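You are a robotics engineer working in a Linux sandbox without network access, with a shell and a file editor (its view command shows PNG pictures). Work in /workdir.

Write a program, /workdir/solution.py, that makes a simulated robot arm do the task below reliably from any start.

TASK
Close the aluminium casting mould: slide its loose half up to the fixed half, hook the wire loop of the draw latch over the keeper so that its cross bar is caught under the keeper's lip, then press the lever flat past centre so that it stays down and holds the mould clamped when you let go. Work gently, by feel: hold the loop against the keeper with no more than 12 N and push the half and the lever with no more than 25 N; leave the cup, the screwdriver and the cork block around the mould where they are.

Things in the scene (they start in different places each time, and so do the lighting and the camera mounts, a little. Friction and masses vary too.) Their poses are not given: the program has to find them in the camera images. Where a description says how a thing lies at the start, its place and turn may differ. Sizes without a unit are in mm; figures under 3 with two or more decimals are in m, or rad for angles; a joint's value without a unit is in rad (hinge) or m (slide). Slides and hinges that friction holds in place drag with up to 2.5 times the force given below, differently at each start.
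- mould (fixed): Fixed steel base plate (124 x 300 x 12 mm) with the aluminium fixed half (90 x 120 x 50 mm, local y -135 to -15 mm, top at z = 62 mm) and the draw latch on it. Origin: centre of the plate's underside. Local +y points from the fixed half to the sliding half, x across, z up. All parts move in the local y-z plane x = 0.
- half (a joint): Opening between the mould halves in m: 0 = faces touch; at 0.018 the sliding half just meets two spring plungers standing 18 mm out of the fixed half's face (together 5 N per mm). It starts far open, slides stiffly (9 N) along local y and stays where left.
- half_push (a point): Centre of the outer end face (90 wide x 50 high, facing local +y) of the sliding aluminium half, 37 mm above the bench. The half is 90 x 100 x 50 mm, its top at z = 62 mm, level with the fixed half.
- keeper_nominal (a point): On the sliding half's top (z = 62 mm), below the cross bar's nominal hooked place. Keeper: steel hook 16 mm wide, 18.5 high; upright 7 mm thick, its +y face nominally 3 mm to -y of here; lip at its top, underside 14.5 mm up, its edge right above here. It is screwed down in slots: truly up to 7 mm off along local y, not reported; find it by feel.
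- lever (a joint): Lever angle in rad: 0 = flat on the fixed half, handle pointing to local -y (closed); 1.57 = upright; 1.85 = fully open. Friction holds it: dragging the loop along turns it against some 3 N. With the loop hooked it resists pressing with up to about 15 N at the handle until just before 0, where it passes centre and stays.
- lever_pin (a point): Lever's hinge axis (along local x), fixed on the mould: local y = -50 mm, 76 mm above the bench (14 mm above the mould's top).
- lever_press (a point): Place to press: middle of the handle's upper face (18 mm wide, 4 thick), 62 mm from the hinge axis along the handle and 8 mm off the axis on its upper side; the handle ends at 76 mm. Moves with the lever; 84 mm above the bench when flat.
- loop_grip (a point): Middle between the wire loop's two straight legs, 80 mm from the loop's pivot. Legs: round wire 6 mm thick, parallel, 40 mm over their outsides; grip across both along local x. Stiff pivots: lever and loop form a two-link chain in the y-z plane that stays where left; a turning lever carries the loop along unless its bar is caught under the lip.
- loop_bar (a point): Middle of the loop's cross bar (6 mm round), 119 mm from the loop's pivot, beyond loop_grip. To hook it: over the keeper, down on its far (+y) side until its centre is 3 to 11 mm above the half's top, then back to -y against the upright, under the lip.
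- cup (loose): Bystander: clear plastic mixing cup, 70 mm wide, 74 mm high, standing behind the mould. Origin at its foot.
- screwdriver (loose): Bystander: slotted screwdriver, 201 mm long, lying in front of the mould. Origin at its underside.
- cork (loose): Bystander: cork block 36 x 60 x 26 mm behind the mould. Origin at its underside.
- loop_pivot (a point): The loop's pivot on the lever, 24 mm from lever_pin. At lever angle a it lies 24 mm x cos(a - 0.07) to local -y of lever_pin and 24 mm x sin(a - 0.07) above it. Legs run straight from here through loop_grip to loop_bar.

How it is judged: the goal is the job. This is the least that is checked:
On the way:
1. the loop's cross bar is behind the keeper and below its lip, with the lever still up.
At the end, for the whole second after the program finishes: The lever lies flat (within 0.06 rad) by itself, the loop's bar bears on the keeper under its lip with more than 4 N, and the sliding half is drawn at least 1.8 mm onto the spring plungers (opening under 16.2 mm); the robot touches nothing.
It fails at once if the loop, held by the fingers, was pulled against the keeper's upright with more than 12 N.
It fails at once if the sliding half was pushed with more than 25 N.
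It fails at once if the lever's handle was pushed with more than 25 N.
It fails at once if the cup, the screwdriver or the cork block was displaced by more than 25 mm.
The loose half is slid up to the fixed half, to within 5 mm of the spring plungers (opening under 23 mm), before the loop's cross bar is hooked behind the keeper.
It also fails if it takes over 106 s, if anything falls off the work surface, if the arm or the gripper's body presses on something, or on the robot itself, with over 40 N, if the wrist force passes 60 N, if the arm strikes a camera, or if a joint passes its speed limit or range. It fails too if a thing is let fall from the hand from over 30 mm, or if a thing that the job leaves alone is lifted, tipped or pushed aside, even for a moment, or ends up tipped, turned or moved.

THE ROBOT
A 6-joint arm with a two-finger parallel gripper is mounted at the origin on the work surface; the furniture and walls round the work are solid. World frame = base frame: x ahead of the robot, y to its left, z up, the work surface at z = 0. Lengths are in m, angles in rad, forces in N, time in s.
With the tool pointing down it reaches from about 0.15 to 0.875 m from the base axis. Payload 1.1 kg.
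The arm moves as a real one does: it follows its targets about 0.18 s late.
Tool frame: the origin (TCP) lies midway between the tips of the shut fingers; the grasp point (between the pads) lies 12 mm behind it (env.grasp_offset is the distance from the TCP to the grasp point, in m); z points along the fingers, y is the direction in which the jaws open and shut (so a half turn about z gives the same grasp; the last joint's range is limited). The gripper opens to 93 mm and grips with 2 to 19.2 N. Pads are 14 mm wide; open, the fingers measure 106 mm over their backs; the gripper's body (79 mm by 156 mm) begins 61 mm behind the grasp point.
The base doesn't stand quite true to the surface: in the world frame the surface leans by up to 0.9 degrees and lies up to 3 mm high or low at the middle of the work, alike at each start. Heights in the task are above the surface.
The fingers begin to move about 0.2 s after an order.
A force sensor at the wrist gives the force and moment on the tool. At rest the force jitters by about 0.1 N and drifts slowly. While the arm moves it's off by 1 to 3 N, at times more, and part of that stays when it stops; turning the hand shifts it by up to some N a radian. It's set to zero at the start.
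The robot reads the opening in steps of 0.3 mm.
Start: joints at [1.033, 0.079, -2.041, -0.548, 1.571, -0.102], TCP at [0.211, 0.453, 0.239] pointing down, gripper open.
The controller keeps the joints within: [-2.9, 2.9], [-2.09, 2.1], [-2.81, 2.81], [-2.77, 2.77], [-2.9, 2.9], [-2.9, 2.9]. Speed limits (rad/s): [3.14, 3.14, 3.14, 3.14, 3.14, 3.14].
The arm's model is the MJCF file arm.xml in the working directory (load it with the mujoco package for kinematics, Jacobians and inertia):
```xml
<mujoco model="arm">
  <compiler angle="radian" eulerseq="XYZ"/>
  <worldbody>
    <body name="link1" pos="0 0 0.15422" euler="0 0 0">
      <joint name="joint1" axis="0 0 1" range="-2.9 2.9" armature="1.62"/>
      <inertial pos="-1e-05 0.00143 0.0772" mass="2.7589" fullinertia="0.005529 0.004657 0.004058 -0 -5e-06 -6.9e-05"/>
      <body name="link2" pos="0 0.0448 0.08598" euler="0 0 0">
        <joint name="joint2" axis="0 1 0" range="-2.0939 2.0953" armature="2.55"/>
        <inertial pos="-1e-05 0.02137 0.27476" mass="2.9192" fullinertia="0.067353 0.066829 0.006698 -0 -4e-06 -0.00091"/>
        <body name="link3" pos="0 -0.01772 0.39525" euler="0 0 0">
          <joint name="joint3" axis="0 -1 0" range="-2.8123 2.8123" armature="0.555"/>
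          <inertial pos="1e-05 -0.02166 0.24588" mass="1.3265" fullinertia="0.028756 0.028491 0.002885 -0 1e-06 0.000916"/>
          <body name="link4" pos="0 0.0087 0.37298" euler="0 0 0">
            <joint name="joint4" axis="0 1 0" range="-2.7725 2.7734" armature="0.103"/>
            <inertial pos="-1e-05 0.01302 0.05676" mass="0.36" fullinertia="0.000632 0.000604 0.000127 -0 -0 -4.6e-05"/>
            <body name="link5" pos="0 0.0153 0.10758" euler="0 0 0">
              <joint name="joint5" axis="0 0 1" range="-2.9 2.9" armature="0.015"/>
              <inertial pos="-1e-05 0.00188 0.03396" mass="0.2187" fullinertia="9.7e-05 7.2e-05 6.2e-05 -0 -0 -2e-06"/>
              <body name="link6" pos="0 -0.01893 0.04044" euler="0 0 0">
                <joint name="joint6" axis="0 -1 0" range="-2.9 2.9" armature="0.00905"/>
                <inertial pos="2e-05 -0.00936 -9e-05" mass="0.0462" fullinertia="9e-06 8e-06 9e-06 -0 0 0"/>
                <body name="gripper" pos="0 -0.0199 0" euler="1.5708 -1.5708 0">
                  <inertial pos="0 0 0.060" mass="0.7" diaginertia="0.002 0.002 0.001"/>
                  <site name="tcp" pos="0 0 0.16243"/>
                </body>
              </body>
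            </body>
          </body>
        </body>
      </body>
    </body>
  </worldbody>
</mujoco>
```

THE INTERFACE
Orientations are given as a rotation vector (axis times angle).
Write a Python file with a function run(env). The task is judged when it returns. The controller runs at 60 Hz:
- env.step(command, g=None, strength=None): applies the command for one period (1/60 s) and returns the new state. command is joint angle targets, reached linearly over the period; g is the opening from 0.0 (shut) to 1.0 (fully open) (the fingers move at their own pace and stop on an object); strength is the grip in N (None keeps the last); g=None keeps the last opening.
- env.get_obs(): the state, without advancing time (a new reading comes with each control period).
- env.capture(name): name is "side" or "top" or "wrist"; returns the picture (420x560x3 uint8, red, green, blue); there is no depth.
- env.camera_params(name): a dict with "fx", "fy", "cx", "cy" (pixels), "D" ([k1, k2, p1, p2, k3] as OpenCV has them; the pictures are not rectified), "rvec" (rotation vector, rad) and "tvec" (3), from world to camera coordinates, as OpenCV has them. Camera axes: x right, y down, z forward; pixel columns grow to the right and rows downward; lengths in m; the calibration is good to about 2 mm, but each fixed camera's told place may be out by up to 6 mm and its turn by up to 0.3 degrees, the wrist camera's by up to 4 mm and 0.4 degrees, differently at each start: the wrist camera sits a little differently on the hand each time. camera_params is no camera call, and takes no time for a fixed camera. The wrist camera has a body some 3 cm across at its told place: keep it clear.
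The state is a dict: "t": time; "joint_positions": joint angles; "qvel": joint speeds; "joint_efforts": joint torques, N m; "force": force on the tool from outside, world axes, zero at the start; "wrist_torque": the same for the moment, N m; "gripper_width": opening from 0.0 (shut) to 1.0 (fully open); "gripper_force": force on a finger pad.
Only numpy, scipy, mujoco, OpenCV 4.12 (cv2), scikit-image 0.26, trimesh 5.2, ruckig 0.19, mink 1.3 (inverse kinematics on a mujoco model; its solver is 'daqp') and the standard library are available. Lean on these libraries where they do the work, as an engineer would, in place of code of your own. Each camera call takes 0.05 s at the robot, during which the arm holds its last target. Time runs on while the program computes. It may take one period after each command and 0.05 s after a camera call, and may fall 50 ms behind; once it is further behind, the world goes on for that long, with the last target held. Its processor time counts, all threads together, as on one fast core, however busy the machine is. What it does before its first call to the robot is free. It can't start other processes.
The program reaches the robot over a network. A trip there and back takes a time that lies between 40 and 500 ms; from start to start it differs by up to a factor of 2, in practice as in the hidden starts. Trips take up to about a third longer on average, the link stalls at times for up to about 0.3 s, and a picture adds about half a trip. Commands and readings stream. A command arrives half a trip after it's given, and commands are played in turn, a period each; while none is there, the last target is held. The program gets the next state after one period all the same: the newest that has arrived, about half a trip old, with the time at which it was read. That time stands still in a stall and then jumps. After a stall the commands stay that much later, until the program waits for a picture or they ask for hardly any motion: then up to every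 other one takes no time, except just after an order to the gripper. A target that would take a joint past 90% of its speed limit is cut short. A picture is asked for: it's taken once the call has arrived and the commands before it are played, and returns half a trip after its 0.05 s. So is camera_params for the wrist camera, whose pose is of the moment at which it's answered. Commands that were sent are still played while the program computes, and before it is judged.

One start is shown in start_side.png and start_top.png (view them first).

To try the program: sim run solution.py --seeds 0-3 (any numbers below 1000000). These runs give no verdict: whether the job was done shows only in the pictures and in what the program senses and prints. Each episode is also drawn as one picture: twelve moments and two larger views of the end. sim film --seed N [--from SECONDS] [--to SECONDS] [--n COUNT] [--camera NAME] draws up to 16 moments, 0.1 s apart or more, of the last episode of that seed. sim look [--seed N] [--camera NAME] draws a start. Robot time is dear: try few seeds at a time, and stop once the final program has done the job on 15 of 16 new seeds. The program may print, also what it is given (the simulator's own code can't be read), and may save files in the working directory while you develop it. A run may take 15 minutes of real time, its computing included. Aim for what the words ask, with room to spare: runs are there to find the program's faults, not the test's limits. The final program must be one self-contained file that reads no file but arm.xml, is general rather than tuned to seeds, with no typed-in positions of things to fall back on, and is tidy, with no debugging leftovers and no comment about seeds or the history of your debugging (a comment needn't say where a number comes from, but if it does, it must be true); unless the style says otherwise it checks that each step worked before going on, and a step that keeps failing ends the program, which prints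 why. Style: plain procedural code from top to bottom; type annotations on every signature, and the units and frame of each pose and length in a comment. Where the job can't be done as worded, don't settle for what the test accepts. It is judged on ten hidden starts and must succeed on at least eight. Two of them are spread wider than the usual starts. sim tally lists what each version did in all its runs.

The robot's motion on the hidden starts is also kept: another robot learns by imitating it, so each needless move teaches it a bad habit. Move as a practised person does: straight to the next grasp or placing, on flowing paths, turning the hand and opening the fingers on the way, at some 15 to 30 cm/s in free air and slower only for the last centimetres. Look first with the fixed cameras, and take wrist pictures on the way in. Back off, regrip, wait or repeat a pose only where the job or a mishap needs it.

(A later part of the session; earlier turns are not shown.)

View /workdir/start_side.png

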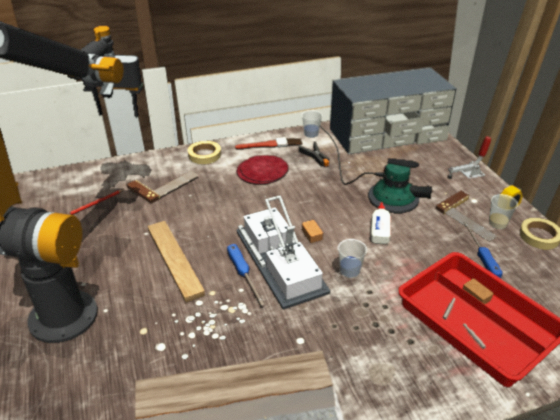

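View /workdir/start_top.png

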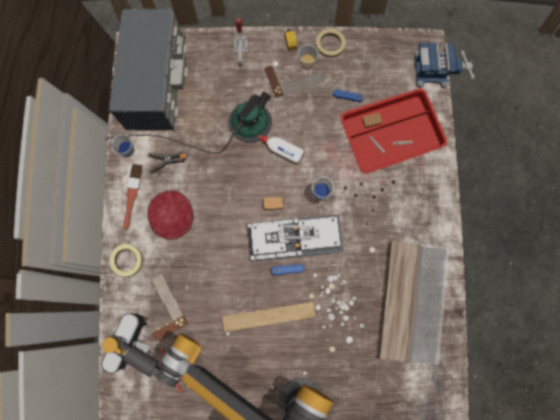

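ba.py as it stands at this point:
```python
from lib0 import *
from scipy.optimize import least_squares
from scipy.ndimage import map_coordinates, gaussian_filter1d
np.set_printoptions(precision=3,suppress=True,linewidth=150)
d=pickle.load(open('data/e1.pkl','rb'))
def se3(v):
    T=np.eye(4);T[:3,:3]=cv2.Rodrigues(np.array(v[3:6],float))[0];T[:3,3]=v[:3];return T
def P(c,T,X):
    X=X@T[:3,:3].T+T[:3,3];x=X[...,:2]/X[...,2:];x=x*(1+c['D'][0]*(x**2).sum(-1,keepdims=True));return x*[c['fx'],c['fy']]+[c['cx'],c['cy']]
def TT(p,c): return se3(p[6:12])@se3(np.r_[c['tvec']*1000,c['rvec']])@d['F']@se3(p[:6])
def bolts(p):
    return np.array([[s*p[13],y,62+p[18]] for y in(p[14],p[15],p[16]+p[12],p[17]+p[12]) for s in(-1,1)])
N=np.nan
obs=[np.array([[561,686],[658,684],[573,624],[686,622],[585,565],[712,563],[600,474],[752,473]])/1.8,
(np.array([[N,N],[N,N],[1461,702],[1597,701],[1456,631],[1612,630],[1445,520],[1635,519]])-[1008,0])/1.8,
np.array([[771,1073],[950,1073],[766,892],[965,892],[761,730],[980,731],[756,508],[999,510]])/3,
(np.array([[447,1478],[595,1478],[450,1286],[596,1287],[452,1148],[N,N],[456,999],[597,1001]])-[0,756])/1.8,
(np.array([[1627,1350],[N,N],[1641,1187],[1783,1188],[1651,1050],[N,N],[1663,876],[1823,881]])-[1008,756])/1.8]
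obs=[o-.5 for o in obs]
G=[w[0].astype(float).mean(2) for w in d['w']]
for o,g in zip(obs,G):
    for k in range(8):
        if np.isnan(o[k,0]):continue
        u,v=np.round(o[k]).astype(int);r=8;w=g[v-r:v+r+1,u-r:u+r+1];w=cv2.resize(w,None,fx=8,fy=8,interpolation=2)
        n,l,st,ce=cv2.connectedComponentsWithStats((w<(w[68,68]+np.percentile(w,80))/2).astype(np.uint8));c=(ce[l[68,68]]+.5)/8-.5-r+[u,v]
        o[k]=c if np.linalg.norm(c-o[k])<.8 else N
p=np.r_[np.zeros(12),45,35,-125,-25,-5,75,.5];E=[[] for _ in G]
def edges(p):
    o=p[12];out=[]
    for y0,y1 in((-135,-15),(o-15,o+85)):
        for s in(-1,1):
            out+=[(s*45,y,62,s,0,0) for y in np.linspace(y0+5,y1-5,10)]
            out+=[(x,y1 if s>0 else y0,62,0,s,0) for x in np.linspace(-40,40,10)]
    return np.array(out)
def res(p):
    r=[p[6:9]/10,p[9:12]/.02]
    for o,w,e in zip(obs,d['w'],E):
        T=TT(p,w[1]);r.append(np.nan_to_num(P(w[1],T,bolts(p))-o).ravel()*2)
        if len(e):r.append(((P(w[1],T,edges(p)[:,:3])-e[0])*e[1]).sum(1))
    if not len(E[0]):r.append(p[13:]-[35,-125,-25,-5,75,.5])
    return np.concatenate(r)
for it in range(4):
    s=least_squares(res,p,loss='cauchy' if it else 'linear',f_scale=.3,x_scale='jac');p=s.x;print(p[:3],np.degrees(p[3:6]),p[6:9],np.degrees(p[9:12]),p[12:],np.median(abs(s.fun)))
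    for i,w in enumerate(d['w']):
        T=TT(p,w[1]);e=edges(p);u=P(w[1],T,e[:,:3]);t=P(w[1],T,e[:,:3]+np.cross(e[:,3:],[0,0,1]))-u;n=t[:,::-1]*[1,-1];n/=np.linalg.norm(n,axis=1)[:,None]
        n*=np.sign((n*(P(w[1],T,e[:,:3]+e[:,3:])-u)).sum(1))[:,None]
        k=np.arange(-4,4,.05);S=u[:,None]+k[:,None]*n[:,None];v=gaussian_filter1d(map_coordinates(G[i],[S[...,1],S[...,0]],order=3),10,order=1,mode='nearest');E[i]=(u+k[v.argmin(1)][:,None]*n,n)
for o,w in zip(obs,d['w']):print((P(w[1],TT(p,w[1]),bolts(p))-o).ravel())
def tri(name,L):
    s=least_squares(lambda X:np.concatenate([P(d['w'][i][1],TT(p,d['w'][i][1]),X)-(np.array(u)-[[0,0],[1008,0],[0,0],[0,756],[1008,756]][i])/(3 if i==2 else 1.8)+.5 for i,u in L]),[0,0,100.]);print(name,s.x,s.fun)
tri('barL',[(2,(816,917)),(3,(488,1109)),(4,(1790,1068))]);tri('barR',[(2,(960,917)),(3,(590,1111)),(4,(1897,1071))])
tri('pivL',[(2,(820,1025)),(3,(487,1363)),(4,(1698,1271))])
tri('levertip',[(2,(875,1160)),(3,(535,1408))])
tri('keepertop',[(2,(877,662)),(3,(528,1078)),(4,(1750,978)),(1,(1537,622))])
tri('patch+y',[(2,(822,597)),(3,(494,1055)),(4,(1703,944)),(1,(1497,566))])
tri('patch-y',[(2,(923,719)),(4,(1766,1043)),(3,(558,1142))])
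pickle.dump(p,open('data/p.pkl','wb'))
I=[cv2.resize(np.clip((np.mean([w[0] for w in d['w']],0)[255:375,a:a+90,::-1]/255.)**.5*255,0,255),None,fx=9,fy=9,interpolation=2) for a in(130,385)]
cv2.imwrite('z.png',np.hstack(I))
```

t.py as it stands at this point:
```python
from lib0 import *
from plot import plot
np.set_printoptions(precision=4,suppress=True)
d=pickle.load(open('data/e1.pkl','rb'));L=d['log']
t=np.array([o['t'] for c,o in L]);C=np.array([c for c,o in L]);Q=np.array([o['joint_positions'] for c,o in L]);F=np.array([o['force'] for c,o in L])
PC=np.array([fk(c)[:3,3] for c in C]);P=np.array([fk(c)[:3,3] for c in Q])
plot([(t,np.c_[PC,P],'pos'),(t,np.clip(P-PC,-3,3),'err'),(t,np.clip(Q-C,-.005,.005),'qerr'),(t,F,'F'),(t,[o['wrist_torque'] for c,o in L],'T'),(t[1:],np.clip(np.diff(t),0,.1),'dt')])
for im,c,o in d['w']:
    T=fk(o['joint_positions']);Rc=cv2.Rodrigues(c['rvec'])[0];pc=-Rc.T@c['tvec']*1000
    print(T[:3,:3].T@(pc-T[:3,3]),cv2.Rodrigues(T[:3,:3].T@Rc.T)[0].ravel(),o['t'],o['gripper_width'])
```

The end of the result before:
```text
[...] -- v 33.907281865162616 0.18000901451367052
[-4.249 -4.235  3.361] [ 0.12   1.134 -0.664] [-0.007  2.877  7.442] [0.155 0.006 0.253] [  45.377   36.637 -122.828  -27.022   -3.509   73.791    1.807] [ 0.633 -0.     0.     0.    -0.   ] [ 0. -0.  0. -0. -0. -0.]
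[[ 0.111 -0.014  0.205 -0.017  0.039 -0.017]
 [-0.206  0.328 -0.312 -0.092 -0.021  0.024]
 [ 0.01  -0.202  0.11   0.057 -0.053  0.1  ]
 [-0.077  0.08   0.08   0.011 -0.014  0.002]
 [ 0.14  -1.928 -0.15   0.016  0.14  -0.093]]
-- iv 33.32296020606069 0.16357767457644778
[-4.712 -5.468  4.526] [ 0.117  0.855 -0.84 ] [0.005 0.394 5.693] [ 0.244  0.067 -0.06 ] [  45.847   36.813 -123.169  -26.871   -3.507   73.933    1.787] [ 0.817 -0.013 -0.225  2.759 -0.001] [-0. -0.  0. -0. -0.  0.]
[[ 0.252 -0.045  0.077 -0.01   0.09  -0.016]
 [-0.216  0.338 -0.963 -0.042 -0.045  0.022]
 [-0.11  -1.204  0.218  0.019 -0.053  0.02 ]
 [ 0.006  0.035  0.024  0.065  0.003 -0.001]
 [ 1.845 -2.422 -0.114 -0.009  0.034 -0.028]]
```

```bash
cd /workdir; cat > ba3.py <<'E'
src=open('ba.py').read();exec(src[:src.index("for o,w in zip(obs,d['w']):print")])
c=d['w'][0][1];C=se3(np.r_[c['tvec']*1000,c['rvec']])@fk(d['w'][0][2]['joint_positions'])
L=np.array([[634,137],[651,357],[410,906],[517,110],[578,110],[210,540],[135,540]]);R=np.array([[959,128],[934,350],[1292,890],[1072,104],[1010,104],[1490,518],[1577,518]])-[810,0]
L=(L+0)/9-.5+[130,255];R=R/9-.5+[385,255]
def res(z):
    m=p[6:12].copy();m[0]=z[0];m[5]=z[1];T=se3(m)@C;X=z[2:].reshape(-1,3)
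    return np.r_[(P(c,T,X*[1,-1,1])-L).ravel(),(P(c,T,X)-R).ravel(),X[:3,1]-46.45,X[3,2]-X[0,2],X[4,2]-X[0,2],X[5,0]-X[3,0],X[6,0]-X[5,0]]
s=least_squares(res,np.r_[0,0,np.tile([0,46,0.],7)]);print(s.x[0],np.degrees(s.x[1]),s.x[2:].reshape(-1,3),s.fun)
a=cv2.resize(d['w'][1][0][255:410,215:375,::-1],None,fx=6,fy=6,interpolation=2);b=cv2.resize(d['w'][4][0][85:240,330:490,::-1],None,fx=6,fy=6,interpolation=2)
e=cv2.resize(d['w'][3][0][250:405,215:375,::-1],None,fx=6,fy=6,interpolation=2);f=cv2.resize(d['w'][2][0][250:405,215:375,::-1],None,fx=6,fy=6,interpolation=2)
cv2.imwrite('z.png',np.vstack([np.hstack([a,b]),np.hstack([e,f])]))
E
python ba3.py
```

View /workdir/z.png

```text
[-3.289 -1.384  1.964] [ 0.438  0.715 -0.545] [-0.018  2.488 -0.486] [ 0.025 -0.262  0.127] [  42.792   35.963 -122.287  -27.713   -3.173   73.173    0.5  ] 0.10982984537016632
[-3.716 -2.652  0.879] [ 0.52   0.811 -0.602] [-0.018  0.844 -0.283] [-0.09  -0.204  0.094] [  42.818   36.001 -121.489  -27.389   -2.484   73.534    2.153] 0.26030713255066035
[-3.532 -2.074  1.097] [ 0.357  0.861 -0.578] [-0.023  2.059  0.34 ] [ 0.027 -0.22   0.139] [  42.758   36.092 -121.976  -27.741   -2.701   73.372    1.941] 0.26554112417132014
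[-3.549 -2.012  1.158] [ 0.321  0.87  -0.576] [-0.023  2.249  0.436] [ 0.05  -0.217  0.144] [  42.739   36.099 -122.033  -27.788   -2.721   73.364    1.919] 0.26935319963865534
-2.7448160090697673 -0.14046001555884288 [[  6.817  46.383  -3.414]
 [ -5.971  46.458  -3.266]
 [ -6.14   46.504 -45.95 ]
 [  8.281  52.18   -3.511]
 [  8.187  49.05   -3.339]
 [  8.589  53.614 -43.077]
 [  9.004  56.413 -43.894]] [-0.017 -0.072  0.01   0.105  0.053  0.219  0.156  0.062  0.254  0.112  0.132 -0.212 -0.492 -0.058  0.015  0.076  0.006 -0.105  0.031 -0.221  0.157
 -0.212  0.259 -0.104  0.139  0.178 -0.507  0.198 -0.067  0.008  0.054 -0.097  0.075  0.308  0.416]
```

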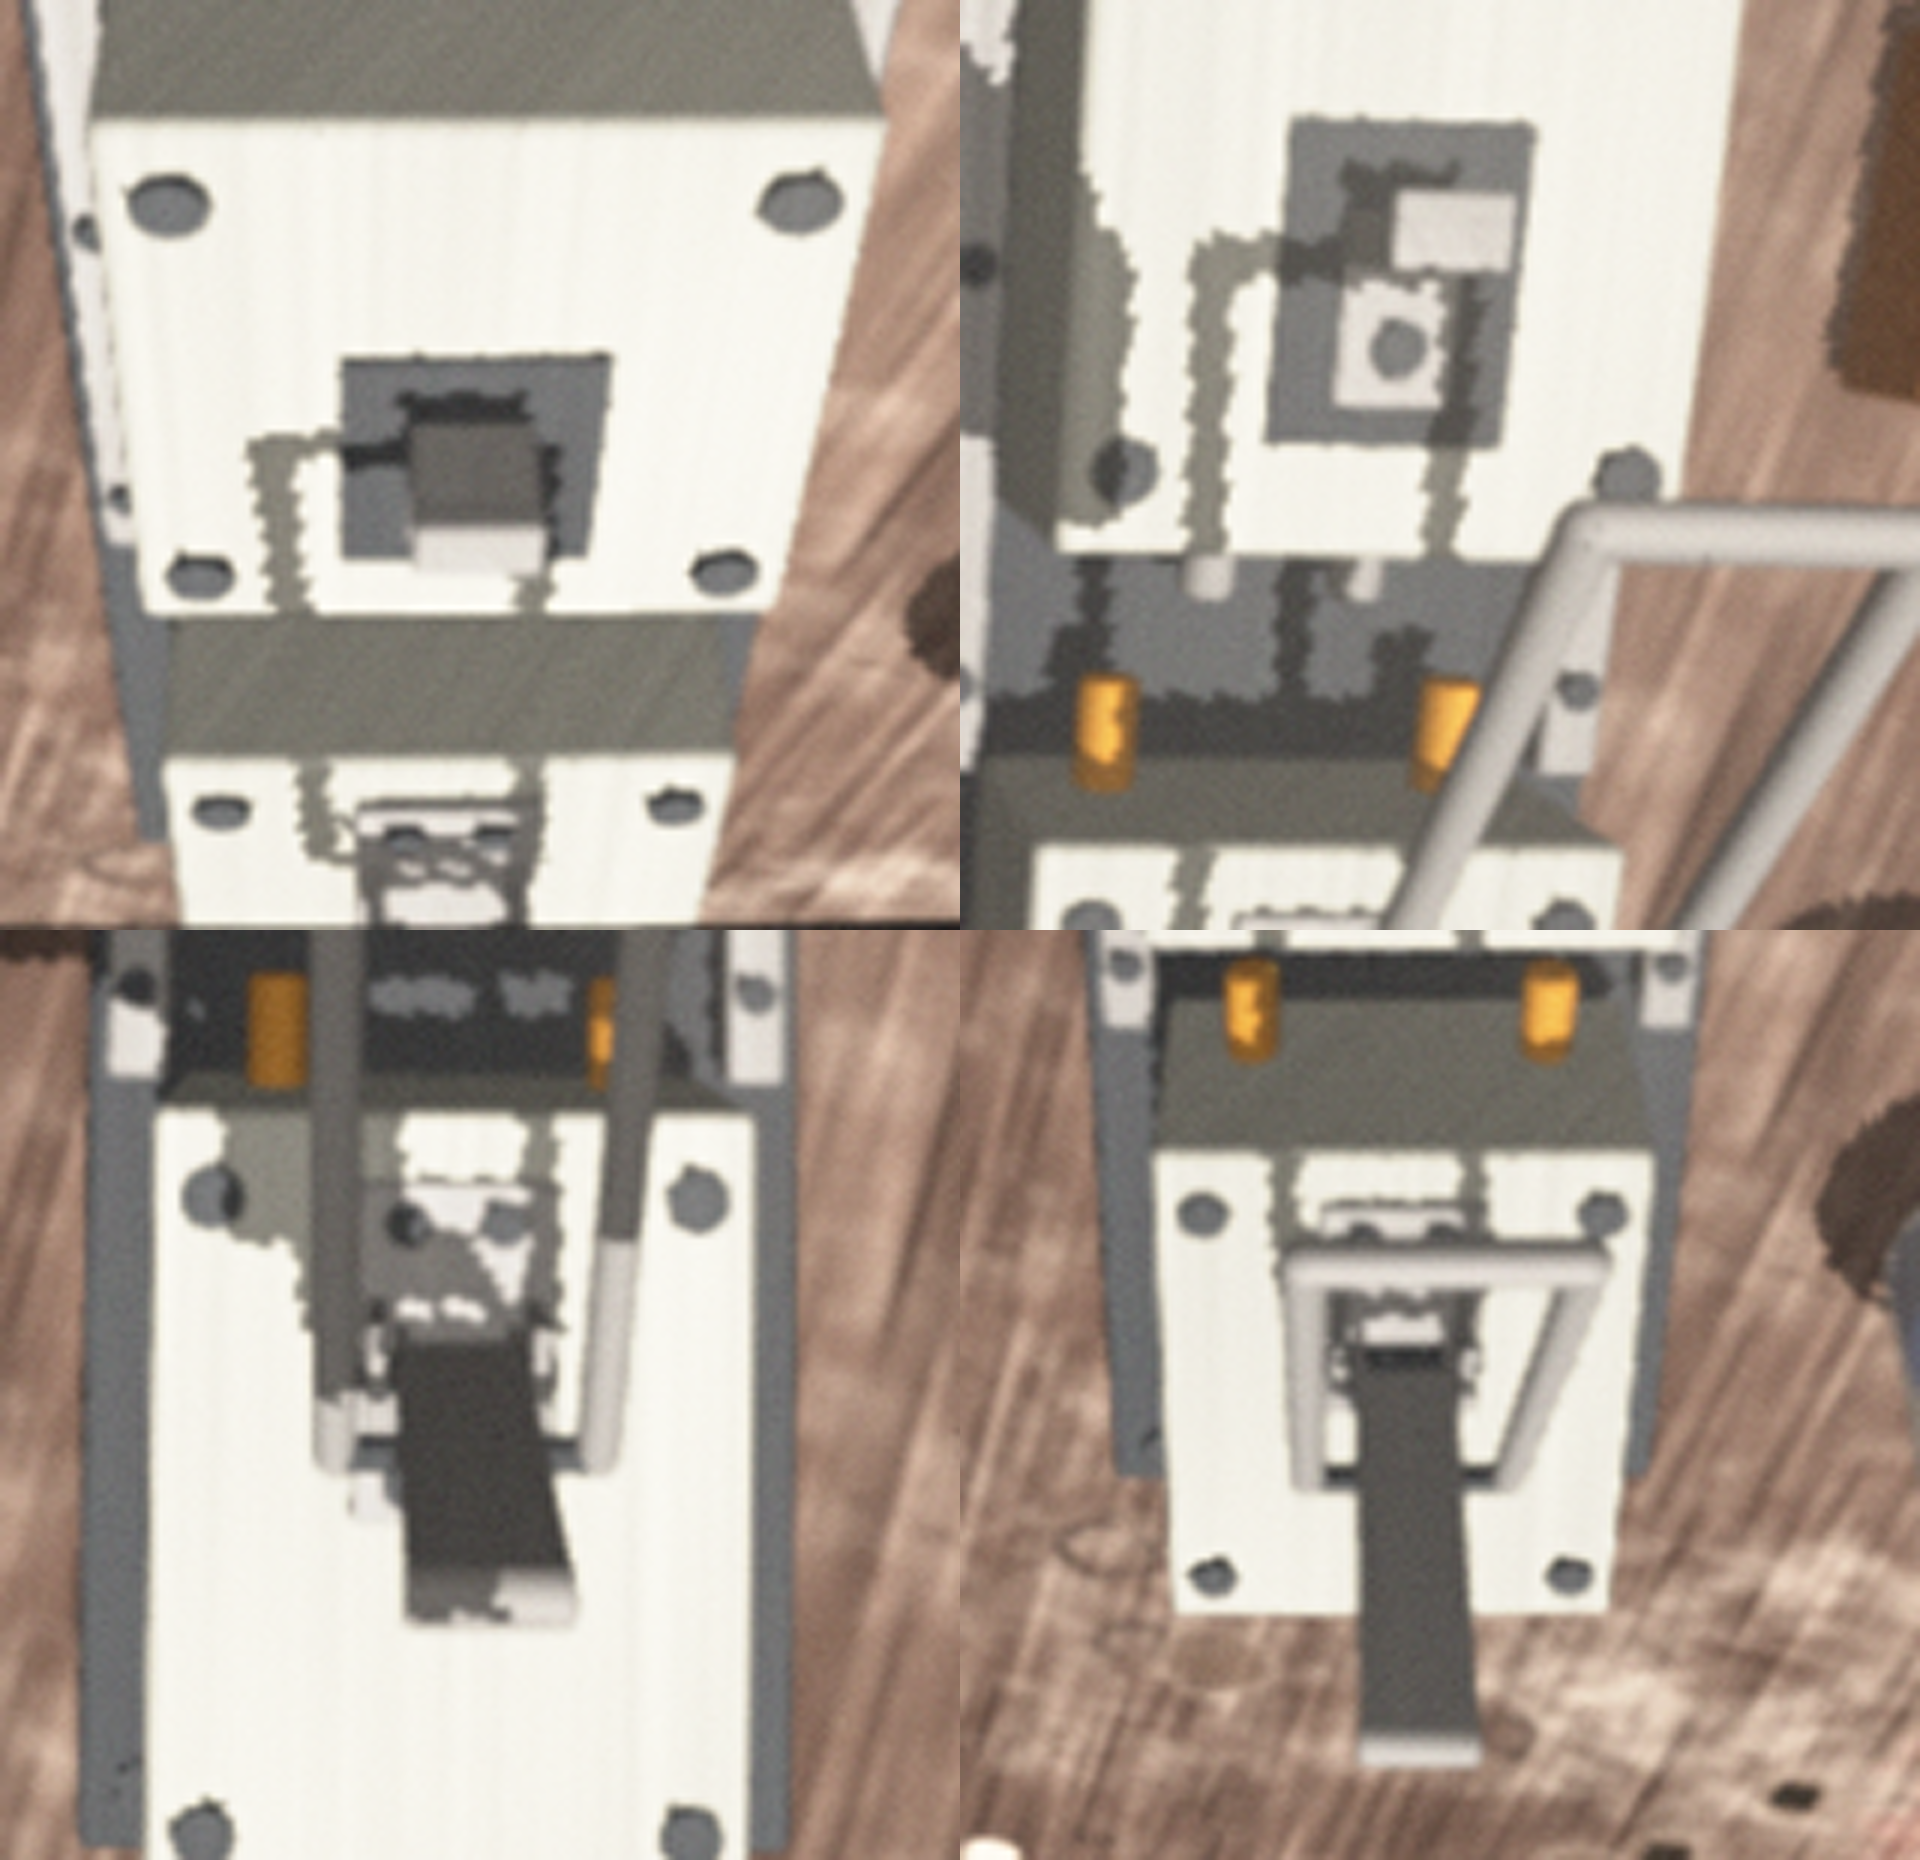

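```bash
cd /workdir; cat > p1_head.py <<'E'
"""Close the casting mould: slide the half up, hook the loop, press the lever flat.

Units everywhere, unless a comment says otherwise: mm, rad, N, s; places in pictures in px.
Frames: world (the robot's base); mould (origin under the plate's centre, +y towards the
sliding half, z up); tool (origin at the TCP, z along the fingers, y across the jaws);
camera (as in OpenCV). A name a_T_b is the 4x4 pose of frame b in frame a, in mm.
A "pose" of the hand is six numbers in the mould frame: the TCP's place (mm), then the rotation
vector (rad) that turns the hand away from pointing straight down with its camera towards +y.
"""
from typing import Any, Callable

import cv2
import mink
import mujoco
import numpy as np
import ruckig
from scipy.interpolate import BPoly
from scipy.optimize import least_squares

Array = np.ndarray
Record = dict[str, Any]

PERIOD = 1 / 60                         # s

# The mould: mm, mould frame.
TOP_Z = 62.0                            # top of both halves
HALF_WIDTH = 45.0                       # centre line to either side of a half
FIXED_Y = np.array([-135.0, -15.0])     # ends of the fixed half
SLIDING_Y = np.array([-15.0, 85.0])     # ends of the sliding half at opening 0
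BOLT_X, BOLT_Z, BOLT_RADIUS = 36.0, 63.0, 4.5
FIXED_BOLT_Y = np.array([-122.8, -27.6])
SLIDING_BOLT_Y = np.array([-3.0, 73.0])  # at opening 0
KEEPER_TOP_Z = TOP_Z + 18.5
LEVER_PIN = np.array([0.0, -50.0, 76.0])
CRANK, CRANK_LAG = 24.0, 0.07           # lever pin to loop pivot: mm, and rad behind the lever
HANDLE_LENGTH, HANDLE_FACE = 76.0, 8.0  # from the pin: along the handle, and to its upper face
LOOP_LENGTH, LEG_X, WIRE_RADIUS = 119.0, 17.0, 3.0

# The hand: mm, tool frame.
FULL_OPENING = 93.0
HAND_DOWN = np.array([[0.0, 1, 0, 0], [1, 0, 0, 0], [0, 0, -1, 0], [0, 0, 0, 1]])  # mould_T_tool
# Edges of the fully open +y finger as the wrist camera sees them.
FINGER_EDGES = np.array([[[-4.0, 46.45, -3.35], [4.5, 46.45, -3.35]],
                         [[8.25, 50.0, -3.45], [8.25, 51.3, -3.45]],
                         [[8.3, 52.3, -7.0], [8.55, 53.5, -40.0]],
                         [[8.8, 54.5, -43.5], [8.8, 55.7, -43.5]]])


# ---------------------------------------------------------------- geometry

def transform(six: Array) -> Array:
    """4x4 pose from a shift (mm) and a rotation vector (rad)."""
    matrix = np.eye(4)
    matrix[:3, :3] = cv2.Rodrigues(np.array(six[3:], float))[0]
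    matrix[:3, 3] = six[:3]
    return matrix


def xyz(x: Any, y: Any, z: Any) -> Array:
    """Points (..., 3) from coordinates that broadcast together."""
    return np.stack(np.broadcast_arrays(x, y, z), -1).astype(float)


def on_lever(lever: Any, along: Any, above: Any) -> Array:
    """Point (mm, mould frame) that lies along and above (mm) the lever's axis at an angle (rad)."""
    cos, sin = np.cos(lever), np.sin(lever)
    return LEVER_PIN + xyz(0, above * sin - along * cos, above * cos + along * sin)


def on_loop(lever: Any, rise: Any, along: Any) -> Array:
    """Point (mm, mould frame) along (mm) the loop, which rises by rise (rad) above +y."""
    return on_lever(lever - CRANK_LAG, CRANK, 0) + xyz(0, along * np.cos(rise), along * np.sin(rise))


def hand_pose(place: Array, lean: Any) -> Array:
    """Hand pose with the TCP at place (mm, mould frame) and the wrist leaning to +y (rad)."""
    return np.concatenate(np.broadcast_arrays(place, xyz(-lean, 0, 0)), -1)


E
cat > p2_see.py <<'E'
# ---------------------------------------------------------------- seeing

def told_pose(lens: Record) -> Array:
    """camera_T_world (mm) from a camera's parameters (m)."""
    return transform(np.r_[1000 * np.asarray(lens["tvec"]), lens["rvec"]])


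def project(view: Record, points: Array) -> Array:
    """Pixels of points (mm) given in the frame that view["pose"] takes to the camera frame."""
    lens, pose = view["lens"], view["pose"]
    seen = points @ pose[:3, :3].T + pose[:3, 3]
    u, v = seen[..., 0] / seen[..., 2], seen[..., 1] / seen[..., 2]
    k1, k2, p1, p2, k3 = lens["D"]
    r2 = u * u + v * v
    stretch = 1 + r2 * (k1 + r2 * (k2 + r2 * k3)) + 2 * (p1 * v + p2 * u)
    return np.stack([lens["fx"] * (u * stretch + p2 * r2) + lens["cx"],
                     lens["fy"] * (v * stretch + p1 * r2) + lens["cy"]], -1)


def sample(picture: Array, pixels: Array) -> Array:
    """Interpolated values of a picture at pixels (..., 2); zero outside it."""
    grid = pixels.reshape(len(pixels), -1, 2).astype(np.float32)
    values = cv2.remap(picture, grid, None, cv2.INTER_CUBIC)
    return values.reshape(pixels.shape[:-1] + picture.shape[2:])


def spread(edges: Array, count: int) -> tuple[Array, Array]:
    """Points (mm) spread evenly along edges (..., n, 2, 3), and the edges' directions there."""
    start, run = edges[..., :1, :], np.diff(edges, axis=-2)
    points = start + np.linspace(0, 1, count)[:, None] * run
    heading = np.broadcast_to(run / np.linalg.norm(run, axis=-1, keepdims=True), points.shape)
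    shape = edges.shape[:-3] + (-1, 3)
    return points.reshape(shape), heading.reshape(shape)


def project_edges(view: Record, points: Array, heading: Array) -> tuple[Array, Array]:
    """Pixels of edge points (mm), and unit normals that point to the edge's left in the picture."""
    pixels = project(view, points)
    normals = (project(view, points + heading) - pixels)[..., ::-1] * [1, -1]
    return pixels, normals / np.linalg.norm(normals, axis=-1, keepdims=True)


def contrast(view: Record, pixels: Array, normals: Array) -> Array:
    """Rise in brightness per pixel along the normals."""
    return (sample(view["gradient"], pixels) * normals).sum(-1)


def snap_to_edges(view: Record, pixels: Array, normals: Array, reach: float) -> tuple[Array, Array]:
    """The steepest rise within reach (px) of each pixel, and its normal (zero if there is none)."""
    steps = np.arange(-reach, reach + 0.05, 0.1)
    rise = contrast(view, pixels[:, None] + steps[:, None] * normals[:, None], normals[:, None])
    best = rise.argmax(1)
    found = (rise.max(1) > 4) & (best > 0) & (best < len(steps) - 1)
    return pixels + steps[best, None] * normals, normals * found[:, None]


def bolts(opening: float) -> Array:
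    """The eight bolt heads on the halves (mm, mould frame) at an opening (mm)."""
    rows = np.r_[FIXED_BOLT_Y, SLIDING_BOLT_Y + opening]
    return xyz([-BOLT_X, BOLT_X], rows[:, None], BOLT_Z).reshape(-1, 3)


def rims(opening: float) -> tuple[Array, Array]:
    """Points round the tops of both halves (mm, mould frame), anticlockwise from above."""
    ends = np.array([FIXED_Y, SLIDING_Y + opening])
    corners = xyz(HALF_WIDTH * np.array([-1, 1, 1, -1]), ends[:, [0, 0, 1, 1]], TOP_Z)
    run = np.roll(corners, -1, axis=1) - corners
    return spread(np.stack([corners + 0.05 * run, corners + 0.95 * run], -2).reshape(-1, 2, 3), 12)


def finger_outline() -> tuple[Array, Array]:
    """Points on the edges of both fully open fingers (mm, tool frame), and their directions."""
    return spread(np.r_[FINGER_EDGES, FINGER_EDGES[:, ::-1] * [1, -1, 1]], 6)


def find_mould(picture: Array, lens: Record) -> Array | None:
    """Rough world_T_mould (mm) from the top camera: two bright blocks on a dark plate."""
    cell = 4.0  # mm
    xs, ys = np.arange(0, 1000, cell), np.arange(-600, 600, cell)  # the bench: mm, world frame
    pixels = project({"lens": lens, "pose": told_pose(lens)}, xyz(xs, ys[:, None], TOP_Z))
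    bench = sample(picture[..., 2].astype(np.float32), pixels)
    margin = 42  # cells
    dx, dy = np.meshgrid(*2 * [cell * np.arange(-margin, margin + 1)])
    best, world_T_mould = 0.35, None
    for yaw in np.radians(np.arange(-90, 91, 3)):
        x, y = abs(dx * np.cos(yaw) + dy * np.sin(yaw)), dy * np.cos(yaw) - dx * np.sin(yaw)
        latch = (x < 16) & (y > -65) & (y < 95)
        bright = (x < HALF_WIDTH) & (abs(y) < 135) & ((y < -15) | (y > 38)) & ~latch
        dark = (x < 66) & (abs(y) < 156) & ~bright
        pattern = (bright / bright.sum() - dark / dark.sum()).astype(np.float32)
        _, score, _, (col, row) = cv2.minMaxLoc(cv2.matchTemplate(bench, pattern, cv2.TM_CCOEFF_NORMED))
        if score > best:
            best = score
            world_T_mould = transform(np.array([xs[col + margin], ys[row + margin], 0, 0, 0, yaw]))
    return world_T_mould


def find_fingers(view: Record) -> tuple[Array, Array]:
    """Pixels and normals of the open fingers' edges; view["pose"] is camera_T_tool (mm)."""
    pixels, normals = project_edges(view, *finger_outline())
    shifts = np.mgrid[-18:19, -18:19].reshape(2, -1).T  # px
    for finger in np.split(np.arange(len(pixels)), 2):
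        tried = pixels[finger] + shifts[:, None]
        inside = sample(view["grey"], tried - 2 * normals[finger])
        score = np.tanh(2 * contrast(view, tried, normals[finger]) / (inside + 10)).sum(1)
        pixels[finger] = tried[score.argmax()]
    return snap_to_edges(view, pixels, normals, 2.0)


def find_bolts(view: Record, openings: Array) -> tuple[Array, Array, float]:
    """Pixels of the bolt heads, which of them are plainly seen, and the best of openings (mm)."""
    cell = 0.5  # mm
    xs, ys = np.arange(-85, 85, cell), np.arange(-165, 200, cell)  # mm, mould frame
    flat = sample(view["grey"], project(view, xyz(xs, ys[:, None], BOLT_Z)))
    disc = np.tanh(np.hypot(*np.mgrid[-13:14, -13:14]) * cell - BOLT_RADIUS).astype(np.float32)
    likeness = np.pad(cv2.matchTemplate(flat, disc, cv2.TM_CCOEFF_NORMED), 13)
    nearby = cv2.dilate(likeness, np.ones((7, 7))).clip(0) ** 2

    patterns = np.array([bolts(opening)[:, :2] for opening in openings])
    shifts = np.mgrid[-32:33:4, -32:33:4].reshape(2, -1).T  # cells
    turned = np.array([patterns @ transform(np.array([0, 0, 0, 0, 0, yaw]))[:2, :2]
                       for yaw in np.radians(np.arange(-5, 6))])
    cells = np.rint((turned - [xs[0], ys[0]]) / cell).astype(int) + shifts[:, None, None, None]
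    score = nearby[cells[..., 1], cells[..., 0]].sum(-1)
    best = np.unravel_index(score.argmax(), score.shape)

    places, plain = [], []
    for col, row in cells[best]:
        patch = likeness[row - 7:row + 8, col - 7:col + 8]
        weight = (patch - patch.max() + 0.05).clip(0)
        places.append([np.average(xs[col - 7:col + 8], weights=weight.sum(0)),
                       np.average(ys[row - 7:row + 8], weights=weight.sum(1)), BOLT_Z])
        plain.append(patch.max() > 0.8)
    return project(view, np.array(places)), np.array(plain), openings[best[2]]


def apply_fit(scene: Record, fit: Array) -> None:
    """Set the poses from fit: corrections (mm, rad) of the mould in its own frame and of the
    wrist camera in its own, then for each view the opening (mm) and the arm's play (mm, mould frame)."""
    scene["fit"] = fit
    scene["world_T_mould"] = scene["rough"] @ transform(fit[:6])
    scene["camera_T_tool"] = transform(fit[6:12]) @ scene["told_mount"]
    for view, own in zip(scene["views"], fit[12:].reshape(-1, 4)):
        view["opening"] = own[0]
        view["pose"] = scene["camera_T_tool"] @ view["tool_T_world"] @ scene["world_T_mould"]
        view["pose"][:3, 3] += view["pose"][:3, :3] @ own[1:]


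def misfit(fit: Array, scene: Record) -> Array:
    """Weighted errors of all that was seen, stray edges damped, and of the corrections' sizes."""
    apply_fit(scene, fit)
    pixels, normals = scene["fingers"]
    hand = {"lens": scene["lens"], "pose": scene["camera_T_tool"]}
    errors = [((project(hand, finger_outline()[0]) - pixels) * normals).sum(1)]  # px
    for view in scene["views"]:
        pixels, plain = view["bolts"]
        errors.append(2 * (project(view, bolts(view["opening"])) - pixels)[plain].ravel())
        if "rims" in view:
            pixels, normals = view["rims"]
            off = ((project(view, rims(view["opening"])[0]) - pixels) * normals).sum(1)
            errors.append(off / np.hypot(1, off / 0.7))
    usual = np.array([15, 15, 4, 0.015, 0.015, 0.1, 3, 3, 3, 0.005, 0.005, 0.005])  # mm, rad
    play = fit[12:].reshape(-1, 4)[:, 1:].ravel() / 0.4
    return np.concatenate([np.concatenate(errors) / 0.6, fit[:12] / usual, play])


def add_view(scene: Record, picture: Array, world_T_tool: Array, openings: Array) -> Record | None:
    """Refit the mould, its opening (one of about openings, mm) and the wrist camera's mount with
    one more picture. Returns the view, whose "pose" is camera_T_mould (mm), or None if it's unclear."""
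    grey = picture.astype(np.float32).mean(2)
    smooth = cv2.GaussianBlur(grey, (0, 0), 0.6)
    view = {"lens": scene["lens"], "grey": grey, "tool_T_world": np.linalg.inv(world_T_tool),
            "gradient": np.dstack([cv2.Scharr(smooth, -1, 1, 0), cv2.Scharr(smooth, -1, 0, 1)]) / 32}
    if not scene["views"]:
        scene["fingers"] = find_fingers(view | {"pose": scene["told_mount"]})
    view["pose"] = scene["camera_T_tool"] @ view["tool_T_world"] @ scene["world_T_mould"]
    pixels, plain, opening = find_bolts(view, openings)
    if plain.sum() < 3:
        return None
    view["bolts"] = pixels, plain
    scene["views"].append(view)
    fit = np.r_[scene["fit"], opening, 0, 0, 0]
    for reach in (3.5, 2.0, None):  # px
        fit = least_squares(misfit, fit, args=(scene,), x_scale="jac", max_nfev=5).x
        apply_fit(scene, fit)
        if reach:
            view["rims"] = snap_to_edges(view, *project_edges(view, *rims(view["opening"])), reach)
    return view


def find_lip(view: Record) -> tuple[float, float]:
    """y of the keeper's lip edge at opening 0 (mm, mould frame), and how well it shows (0 to 1)."""
    lips = np.arange(15, 55, 0.1)  # mm
    top = xyz([[6, -6], [-8, -8], [-6, 6], [8, 8]], [[0, 0], [-2, -8], [-10, -10], [-8, -2]], KEEPER_TOP_Z)
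    edges = top + xyz(0, lips + view["opening"], 0)[:, None, None]
    rise = contrast(view, *project_edges(view, *spread(edges, 6)))
    score = (rise / (abs(rise) + 15)).mean(1)
    return lips[score.argmax()], score.max()


def latch_score(view: Record, lever: Array, rise: Array) -> Array:
    """How well the latch's outline fits the picture (0 to 1) at these lever and loop angles (rad)."""
    eye = np.linalg.inv(view["pose"])[:3, 3]  # mm, mould frame
    lever, rise, across = lever[:, None], rise[:, None], np.array([1.0, 0, 0])
    ends = np.array([[-1.0], [1.0]]) * across
    leg = on_loop(lever, rise, np.array([6, LOOP_LENGTH - 6]))
    wires = np.stack([leg - LEG_X * across, leg + LEG_X * across,
                      on_loop(lever, rise, LOOP_LENGTH) + 12 * ends], 1)
    axis, heading = spread(wires, 10)
    aside = np.cross(heading, axis - eye)
    aside *= WIRE_RADIUS / np.linalg.norm(aside, axis=-1, keepdims=True)
    side = on_lever(lever, np.array([35, HANDLE_LENGTH - 2]), HANDLE_FACE)
    handle = np.stack([side - 9 * across, side + 9 * across,
                       on_lever(lever, HANDLE_LENGTH, HANDLE_FACE) + 7 * ends,
                       on_lever(lever, HANDLE_LENGTH, HANDLE_FACE - 4) + 7 * ends], 1)
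    outlines = (axis + aside, heading), (axis - aside, heading), spread(handle, 6)
    steep = abs(np.hstack([contrast(view, *project_edges(view, *outline)) for outline in outlines]))
    return (steep / (steep + 12)).mean(1)


def find_latch(view: Record) -> tuple[float, float, float]:
    """The raised lever's angle (rad), the loop's rise above +y (rad), and their score (0 to 1)."""
    levers, rises = np.mgrid[1.0:1.9:0.025, 0.05:1.35:0.012].reshape(2, -1)
    rough = np.argsort(latch_score(view, levers, rises))[-8:]
    fine = np.mgrid[-0.02:0.021:0.004, -0.01:0.011:0.002].reshape(2, -1, 1)
    levers, rises = (levers[rough] + fine[0]).ravel(), (rises[rough] + fine[1]).ravel()
    score = latch_score(view, levers, rises)
    return levers[score.argmax()], rises[score.argmax()], score.max()


E
cat > p3_move.py <<'E'
# ---------------------------------------------------------------- moving

def tool_in_world(robot: Record, joints: Array) -> Array:
    """world_T_tool (mm) at these joint angles (rad)."""
    robot["model"].update(np.asarray(joints))
    world_T_tool = robot["model"].get_transform_frame_to_world("tcp", "site").as_matrix()
    world_T_tool[:3, 3] *= 1000
    return world_T_tool


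def pose_at(robot: Record, joints: Array) -> Array:
    """Hand pose (mm and rad, mould frame) at these joint angles (rad)."""
    turned = np.linalg.inv(robot["scene"]["world_T_mould"]) @ tool_in_world(robot, joints) @ HAND_DOWN.T
    return np.r_[turned[:3, 3], cv2.Rodrigues(turned[:3, :3])[0].ravel()]


def step(robot: Record, pose: Array | None = None) -> None:
    """Command a hand pose (mm and rad, mould frame; None holds) for a period and note what is felt."""
    world_T_mould = robot["scene"]["world_T_mould"]
    if pose is not None:
        target = world_T_mould @ transform(pose) @ HAND_DOWN
        target[:3, 3] /= 1000  # world_T_tool in m
        robot["task"].set_target(mink.SE3.from_matrix(target))
        robot["model"].update(robot["joints"])
        for _ in range(2):
            change = mink.solve_ik(robot["model"], [robot["task"]], PERIOD, "daqp", damping=1e-8)
            robot["model"].integrate_inplace(change, PERIOD)
        robot["joints"] = robot["model"].q
    robot["state"] = robot["env"].step(robot["joints"], robot["jaws"] / FULL_OPENING, GRIP_FORCE)
    robot["places"].append(pose_at(robot, robot["state"]["joint_positions"])[:3])
    robot["forces"].append(world_T_mould[:3, :3].T @ robot["state"]["force"])


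def felt(robot: Record, count: int = 3) -> Array:
    """Force on the hand (N, mould frame), averaged over the last readings."""
    return np.mean(robot["forces"][-count:], axis=0)


def curve(robot: Record, *poses: Array) -> Array:
    """Path of poses (mm and rad, mould frame) from the commanded one to the last, bent by the others."""
    controls = np.array([pose_at(robot, robot["joints"]), *poses])
    return BPoly(controls[:, None], [0, 1])(np.linspace(0, 1, 200))


def pace(path: Array, speed: float, first: float = 0.0, last: float = 0.0) -> Array:
    """One pose per period along a path, jerk-limited; top, first and last speeds in mm/s.
    A radian of turn counts as 150 mm of way."""
    way = np.r_[0, np.linalg.norm(np.diff(path, axis=0) * [1, 1, 1, 150, 150, 150], axis=1).cumsum()]
    wish, timing = ruckig.InputParameter(1), ruckig.Trajectory(1)
    wish.current_position, wish.current_velocity = [0.0], [first]
    wish.target_position, wish.target_velocity = [way[-1]], [last]
    wish.max_velocity, wish.max_acceleration, wish.max_jerk = [speed], [3 * speed], [15 * speed]
    ruckig.Ruckig(1).calculate(wish, timing)
    times = np.linspace(0, timing.duration, max(2, round(timing.duration / PERIOD) + 1))[1:]
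    gone = [timing.at_time(time)[0][0] for time in times]
    return np.column_stack([np.interp(gone, way, column) for column in path.T])


def follow(robot: Record, poses: Array, stop: Callable[[], bool] | None = None) -> bool:
    """Play hand poses (mm and rad, mould frame), a period each. True if stop() cut them short."""
    for pose in poses:
        step(robot, pose)
        if stop is not None and stop():
            return True
    return False


def hold(robot: Record, seconds: float) -> None:
    """Keep the last target."""
    for _ in range(round(seconds / PERIOD)):
        step(robot)


def look(robot: Record, openings: Array) -> Record:
    """Take a wrist picture and refit the scene; openings (mm) are those the mould may have."""
    hold(robot, 0.3)
    for _ in range(3):
        picture = robot["env"].capture("wrist")
        world_T_tool = tool_in_world(robot, robot["env"].get_obs()["joint_positions"])
        view = add_view(robot["scene"], picture, world_T_tool, openings)
        if view is not None:
            return view
    raise RuntimeError("the wrist camera does not find the mould's bolt heads")


# ---------------------------------------------------------------- the job

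def survey(env: Any) -> Record:
    """Find the mould with the top camera and set up the robot's record."""
    cv2.setNumThreads(1)
    robot = {"env": env, "model": mink.Configuration(mujoco.MjModel.from_xml_path("arm.xml")),
             "task": mink.FrameTask("tcp", "site", position_cost=1.0, orientation_cost=0.2),
             "jaws": FULL_OPENING,  # commanded opening, mm
             "places": [],          # measured TCP places, mm, mould frame
             "forces": []}          # measured forces, N, mould frame
    robot["joints"] = np.array(env.get_obs()["joint_positions"])  # commanded angles, rad
    lens = env.camera_params("wrist")
    for _ in range(3):
        rough = find_mould(env.capture("top"), env.camera_params("top"))
        if rough is not None:
            robot["scene"] = {"rough": rough, "lens": lens, "views": [],
                              "told_mount": told_pose(lens) @ tool_in_world(robot, robot["joints"])}
            apply_fit(robot["scene"], np.zeros(12))
            return robot
    raise RuntimeError("the top camera does not find the mould")


E
cat > p4_job.py <<'E'
GRIP_FORCE=15
def run(env):
    robot=survey(env)
    follow(robot,pace(curve(robot,hand_pose(xyz(0,165,150),0.2)),280))
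    v=look(robot,np.arange(25,76,2.));o=v['opening'];print(robot['scene']['fit'].round(3),find_lip(v))
    robot['jaws']=68
    face=85+o+8
    follow(robot,pace(curve(robot,hand_pose(xyz(0,face+30,42),0.3),hand_pose(xyz(0,face+5,42),0.3)),200,0,10))
    follow(robot,pace(curve(robot,hand_pose(xyz(0,85+22+8,42),0.3)),10,10),lambda:felt(robot)[1]>24)
    hold(robot,1)
    follow(robot,pace(curve(robot,hand_pose(xyz(0,135,50),0.3),hand_pose(xyz(0,115,200),0.1),hand_pose(xyz(0,5,190),-0.25)),250))
    v=look(robot,np.arange(15,30,2.));print(robot['scene']['fit'].round(3),find_lip(v),find_latch(v))
E
cat > wrap.py <<'E'
import pickle,time,numpy as np
G={}
exec(compile(open('solution.py').read(),'solution.py','exec'),G)
class W:
    def __init__(s,e):s.e=e;s.log=[];s.pics=[];s.par={};s.grasp_offset=e.grasp_offset
    def step(s,c,g=None,strength=None):
        o=s.e.step(c,g,strength);s.log.append((np.array(c),g,o));return o
    def get_obs(s):return s.e.get_obs()
    def capture(s,n):
        im=s.e.capture(n);s.pics.append((n,im,s.e.get_obs(),len(s.log)));return im
    def camera_params(s,n):
        s.par[n]=s.e.camera_params(n);return s.par[n]
def run(env):
    w=W(env);R=[];sv=G['survey']
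    def survey(e):
        R.append(sv(e));R.append(R[0]['joints'].copy());return R[0]
    G['survey']=survey
    try:G['run'](w)
    finally:
        k='r_%05d'%(abs(w.par['top']['tvec'][0])*1e9%1e5);print('saved',k)
        pickle.dump(dict(log=w.log,pics=w.pics,par=w.par,F=R[0]['scene']['world_T_mould'],q0=R[1]),open('data/%s.pkl'%k,'wb'))
E
cat > mk.sh <<'E'
cat p1_head.py p2_see.py p3_move.py p4_job.py > solution.py
E
sh mk.sh; cat > t.py <<'E'
from solution import *
import pickle,time,lib0
np.set_printoptions(precision=3,suppress=True,linewidth=160)
d=pickle.load(open('data/e1.pkl','rb'))
class E:
    q=d['w'][0][2]['joint_positions']
    def get_obs(s):return dict(joint_positions=s.q,force=np.zeros(3))
    def camera_params(s,n):return d['w'][0][1] if n=='wrist' else d['top_p']
    def capture(s,n):return d['top']
    def step(s,q,g,f):s.q=q;return s.get_obs()
r=survey(E())
for i in (1,3,2,4):
    t=time.time();v=add_view(r['scene'],d['w'][i][0],tool_in_world(r,d['w'][i][2]['joint_positions']),np.arange(25,76,2.));t1=time.time()
    print(r['scene']['fit'],v['bolts'][1],find_lip(v),find_latch(v),t1-t,time.time()-t1)
t=time.time();P=pace(curve(r,hand_pose(xyz(0,165,50),0.2)),280);follow(r,P);print((time.time()-t)/len(P),r['places'][-1])
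E
python t.py
```

```text
[ 0.732 -2.542  1.603  0.     0.012  0.003 -3.016  1.946  0.988 -0.001 -0.003 -0.002 41.994  0.    -0.002  0.016] [False False  True  True  True  True  True  True] (np.float64(35.89999999999993), np.float64(0.4794369805766756)) (np.float64(1.462), np.float64(0.05), np.float64(0.21747097576301577)) 0.08558845520019531 0.05196404457092285
[ 0.414 -2.206  2.151  0.009  0.015  0.001 -3.635  2.115  1.048 -0.     0.    -0.003 43.343 -0.53  -0.045 -0.102 42.442  0.53   0.043  0.124] [ True  True False  True  True  True  True  True] (np.float64(35.89999999999993), np.float64(0.7133982704622488)) (np.float64(1.429), np.float64(0.518), np.float64(0.5718444474777254)) 0.11974835395812988 0.05451536178588867
[ 0.259 -2.266  2.014  0.009  0.016  0.001 -3.641  2.127  1.049 -0.     0.    -0.003 43.372 -0.412 -0.064  0.005 42.507  0.638  0.043  0.177 43.071 -0.226
  0.019 -0.162] [ True  True  True  True  True  True  True  True] (np.float64(35.799999999999926), np.float64(0.685951045670207)) (np.float64(1.462), np.float64(0.538), np.float64(0.6308391313290402)) 0.18320059776306152 0.05402565002441406
[ 0.685 -2.29   1.693  0.009  0.015  0.002 -3.436  2.023  1.039 -0.001 -0.001 -0.002 43.336 -0.578 -0.076  0.102 42.646  0.407  0.126  0.278 43.123 -0.376
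  0.057 -0.11  43.401  0.548 -0.108 -0.253] [ True False  True  True False  True  True  True] (np.float64(35.699999999999925), np.float64(0.6705197793630525)) (np.float64(1.412), np.float64(0.536), np.float64(0.4212023292793345)) 0.25742387771606445 0.054404497146606445
0.0003253397394399174 [  0. 165.  50.]
```

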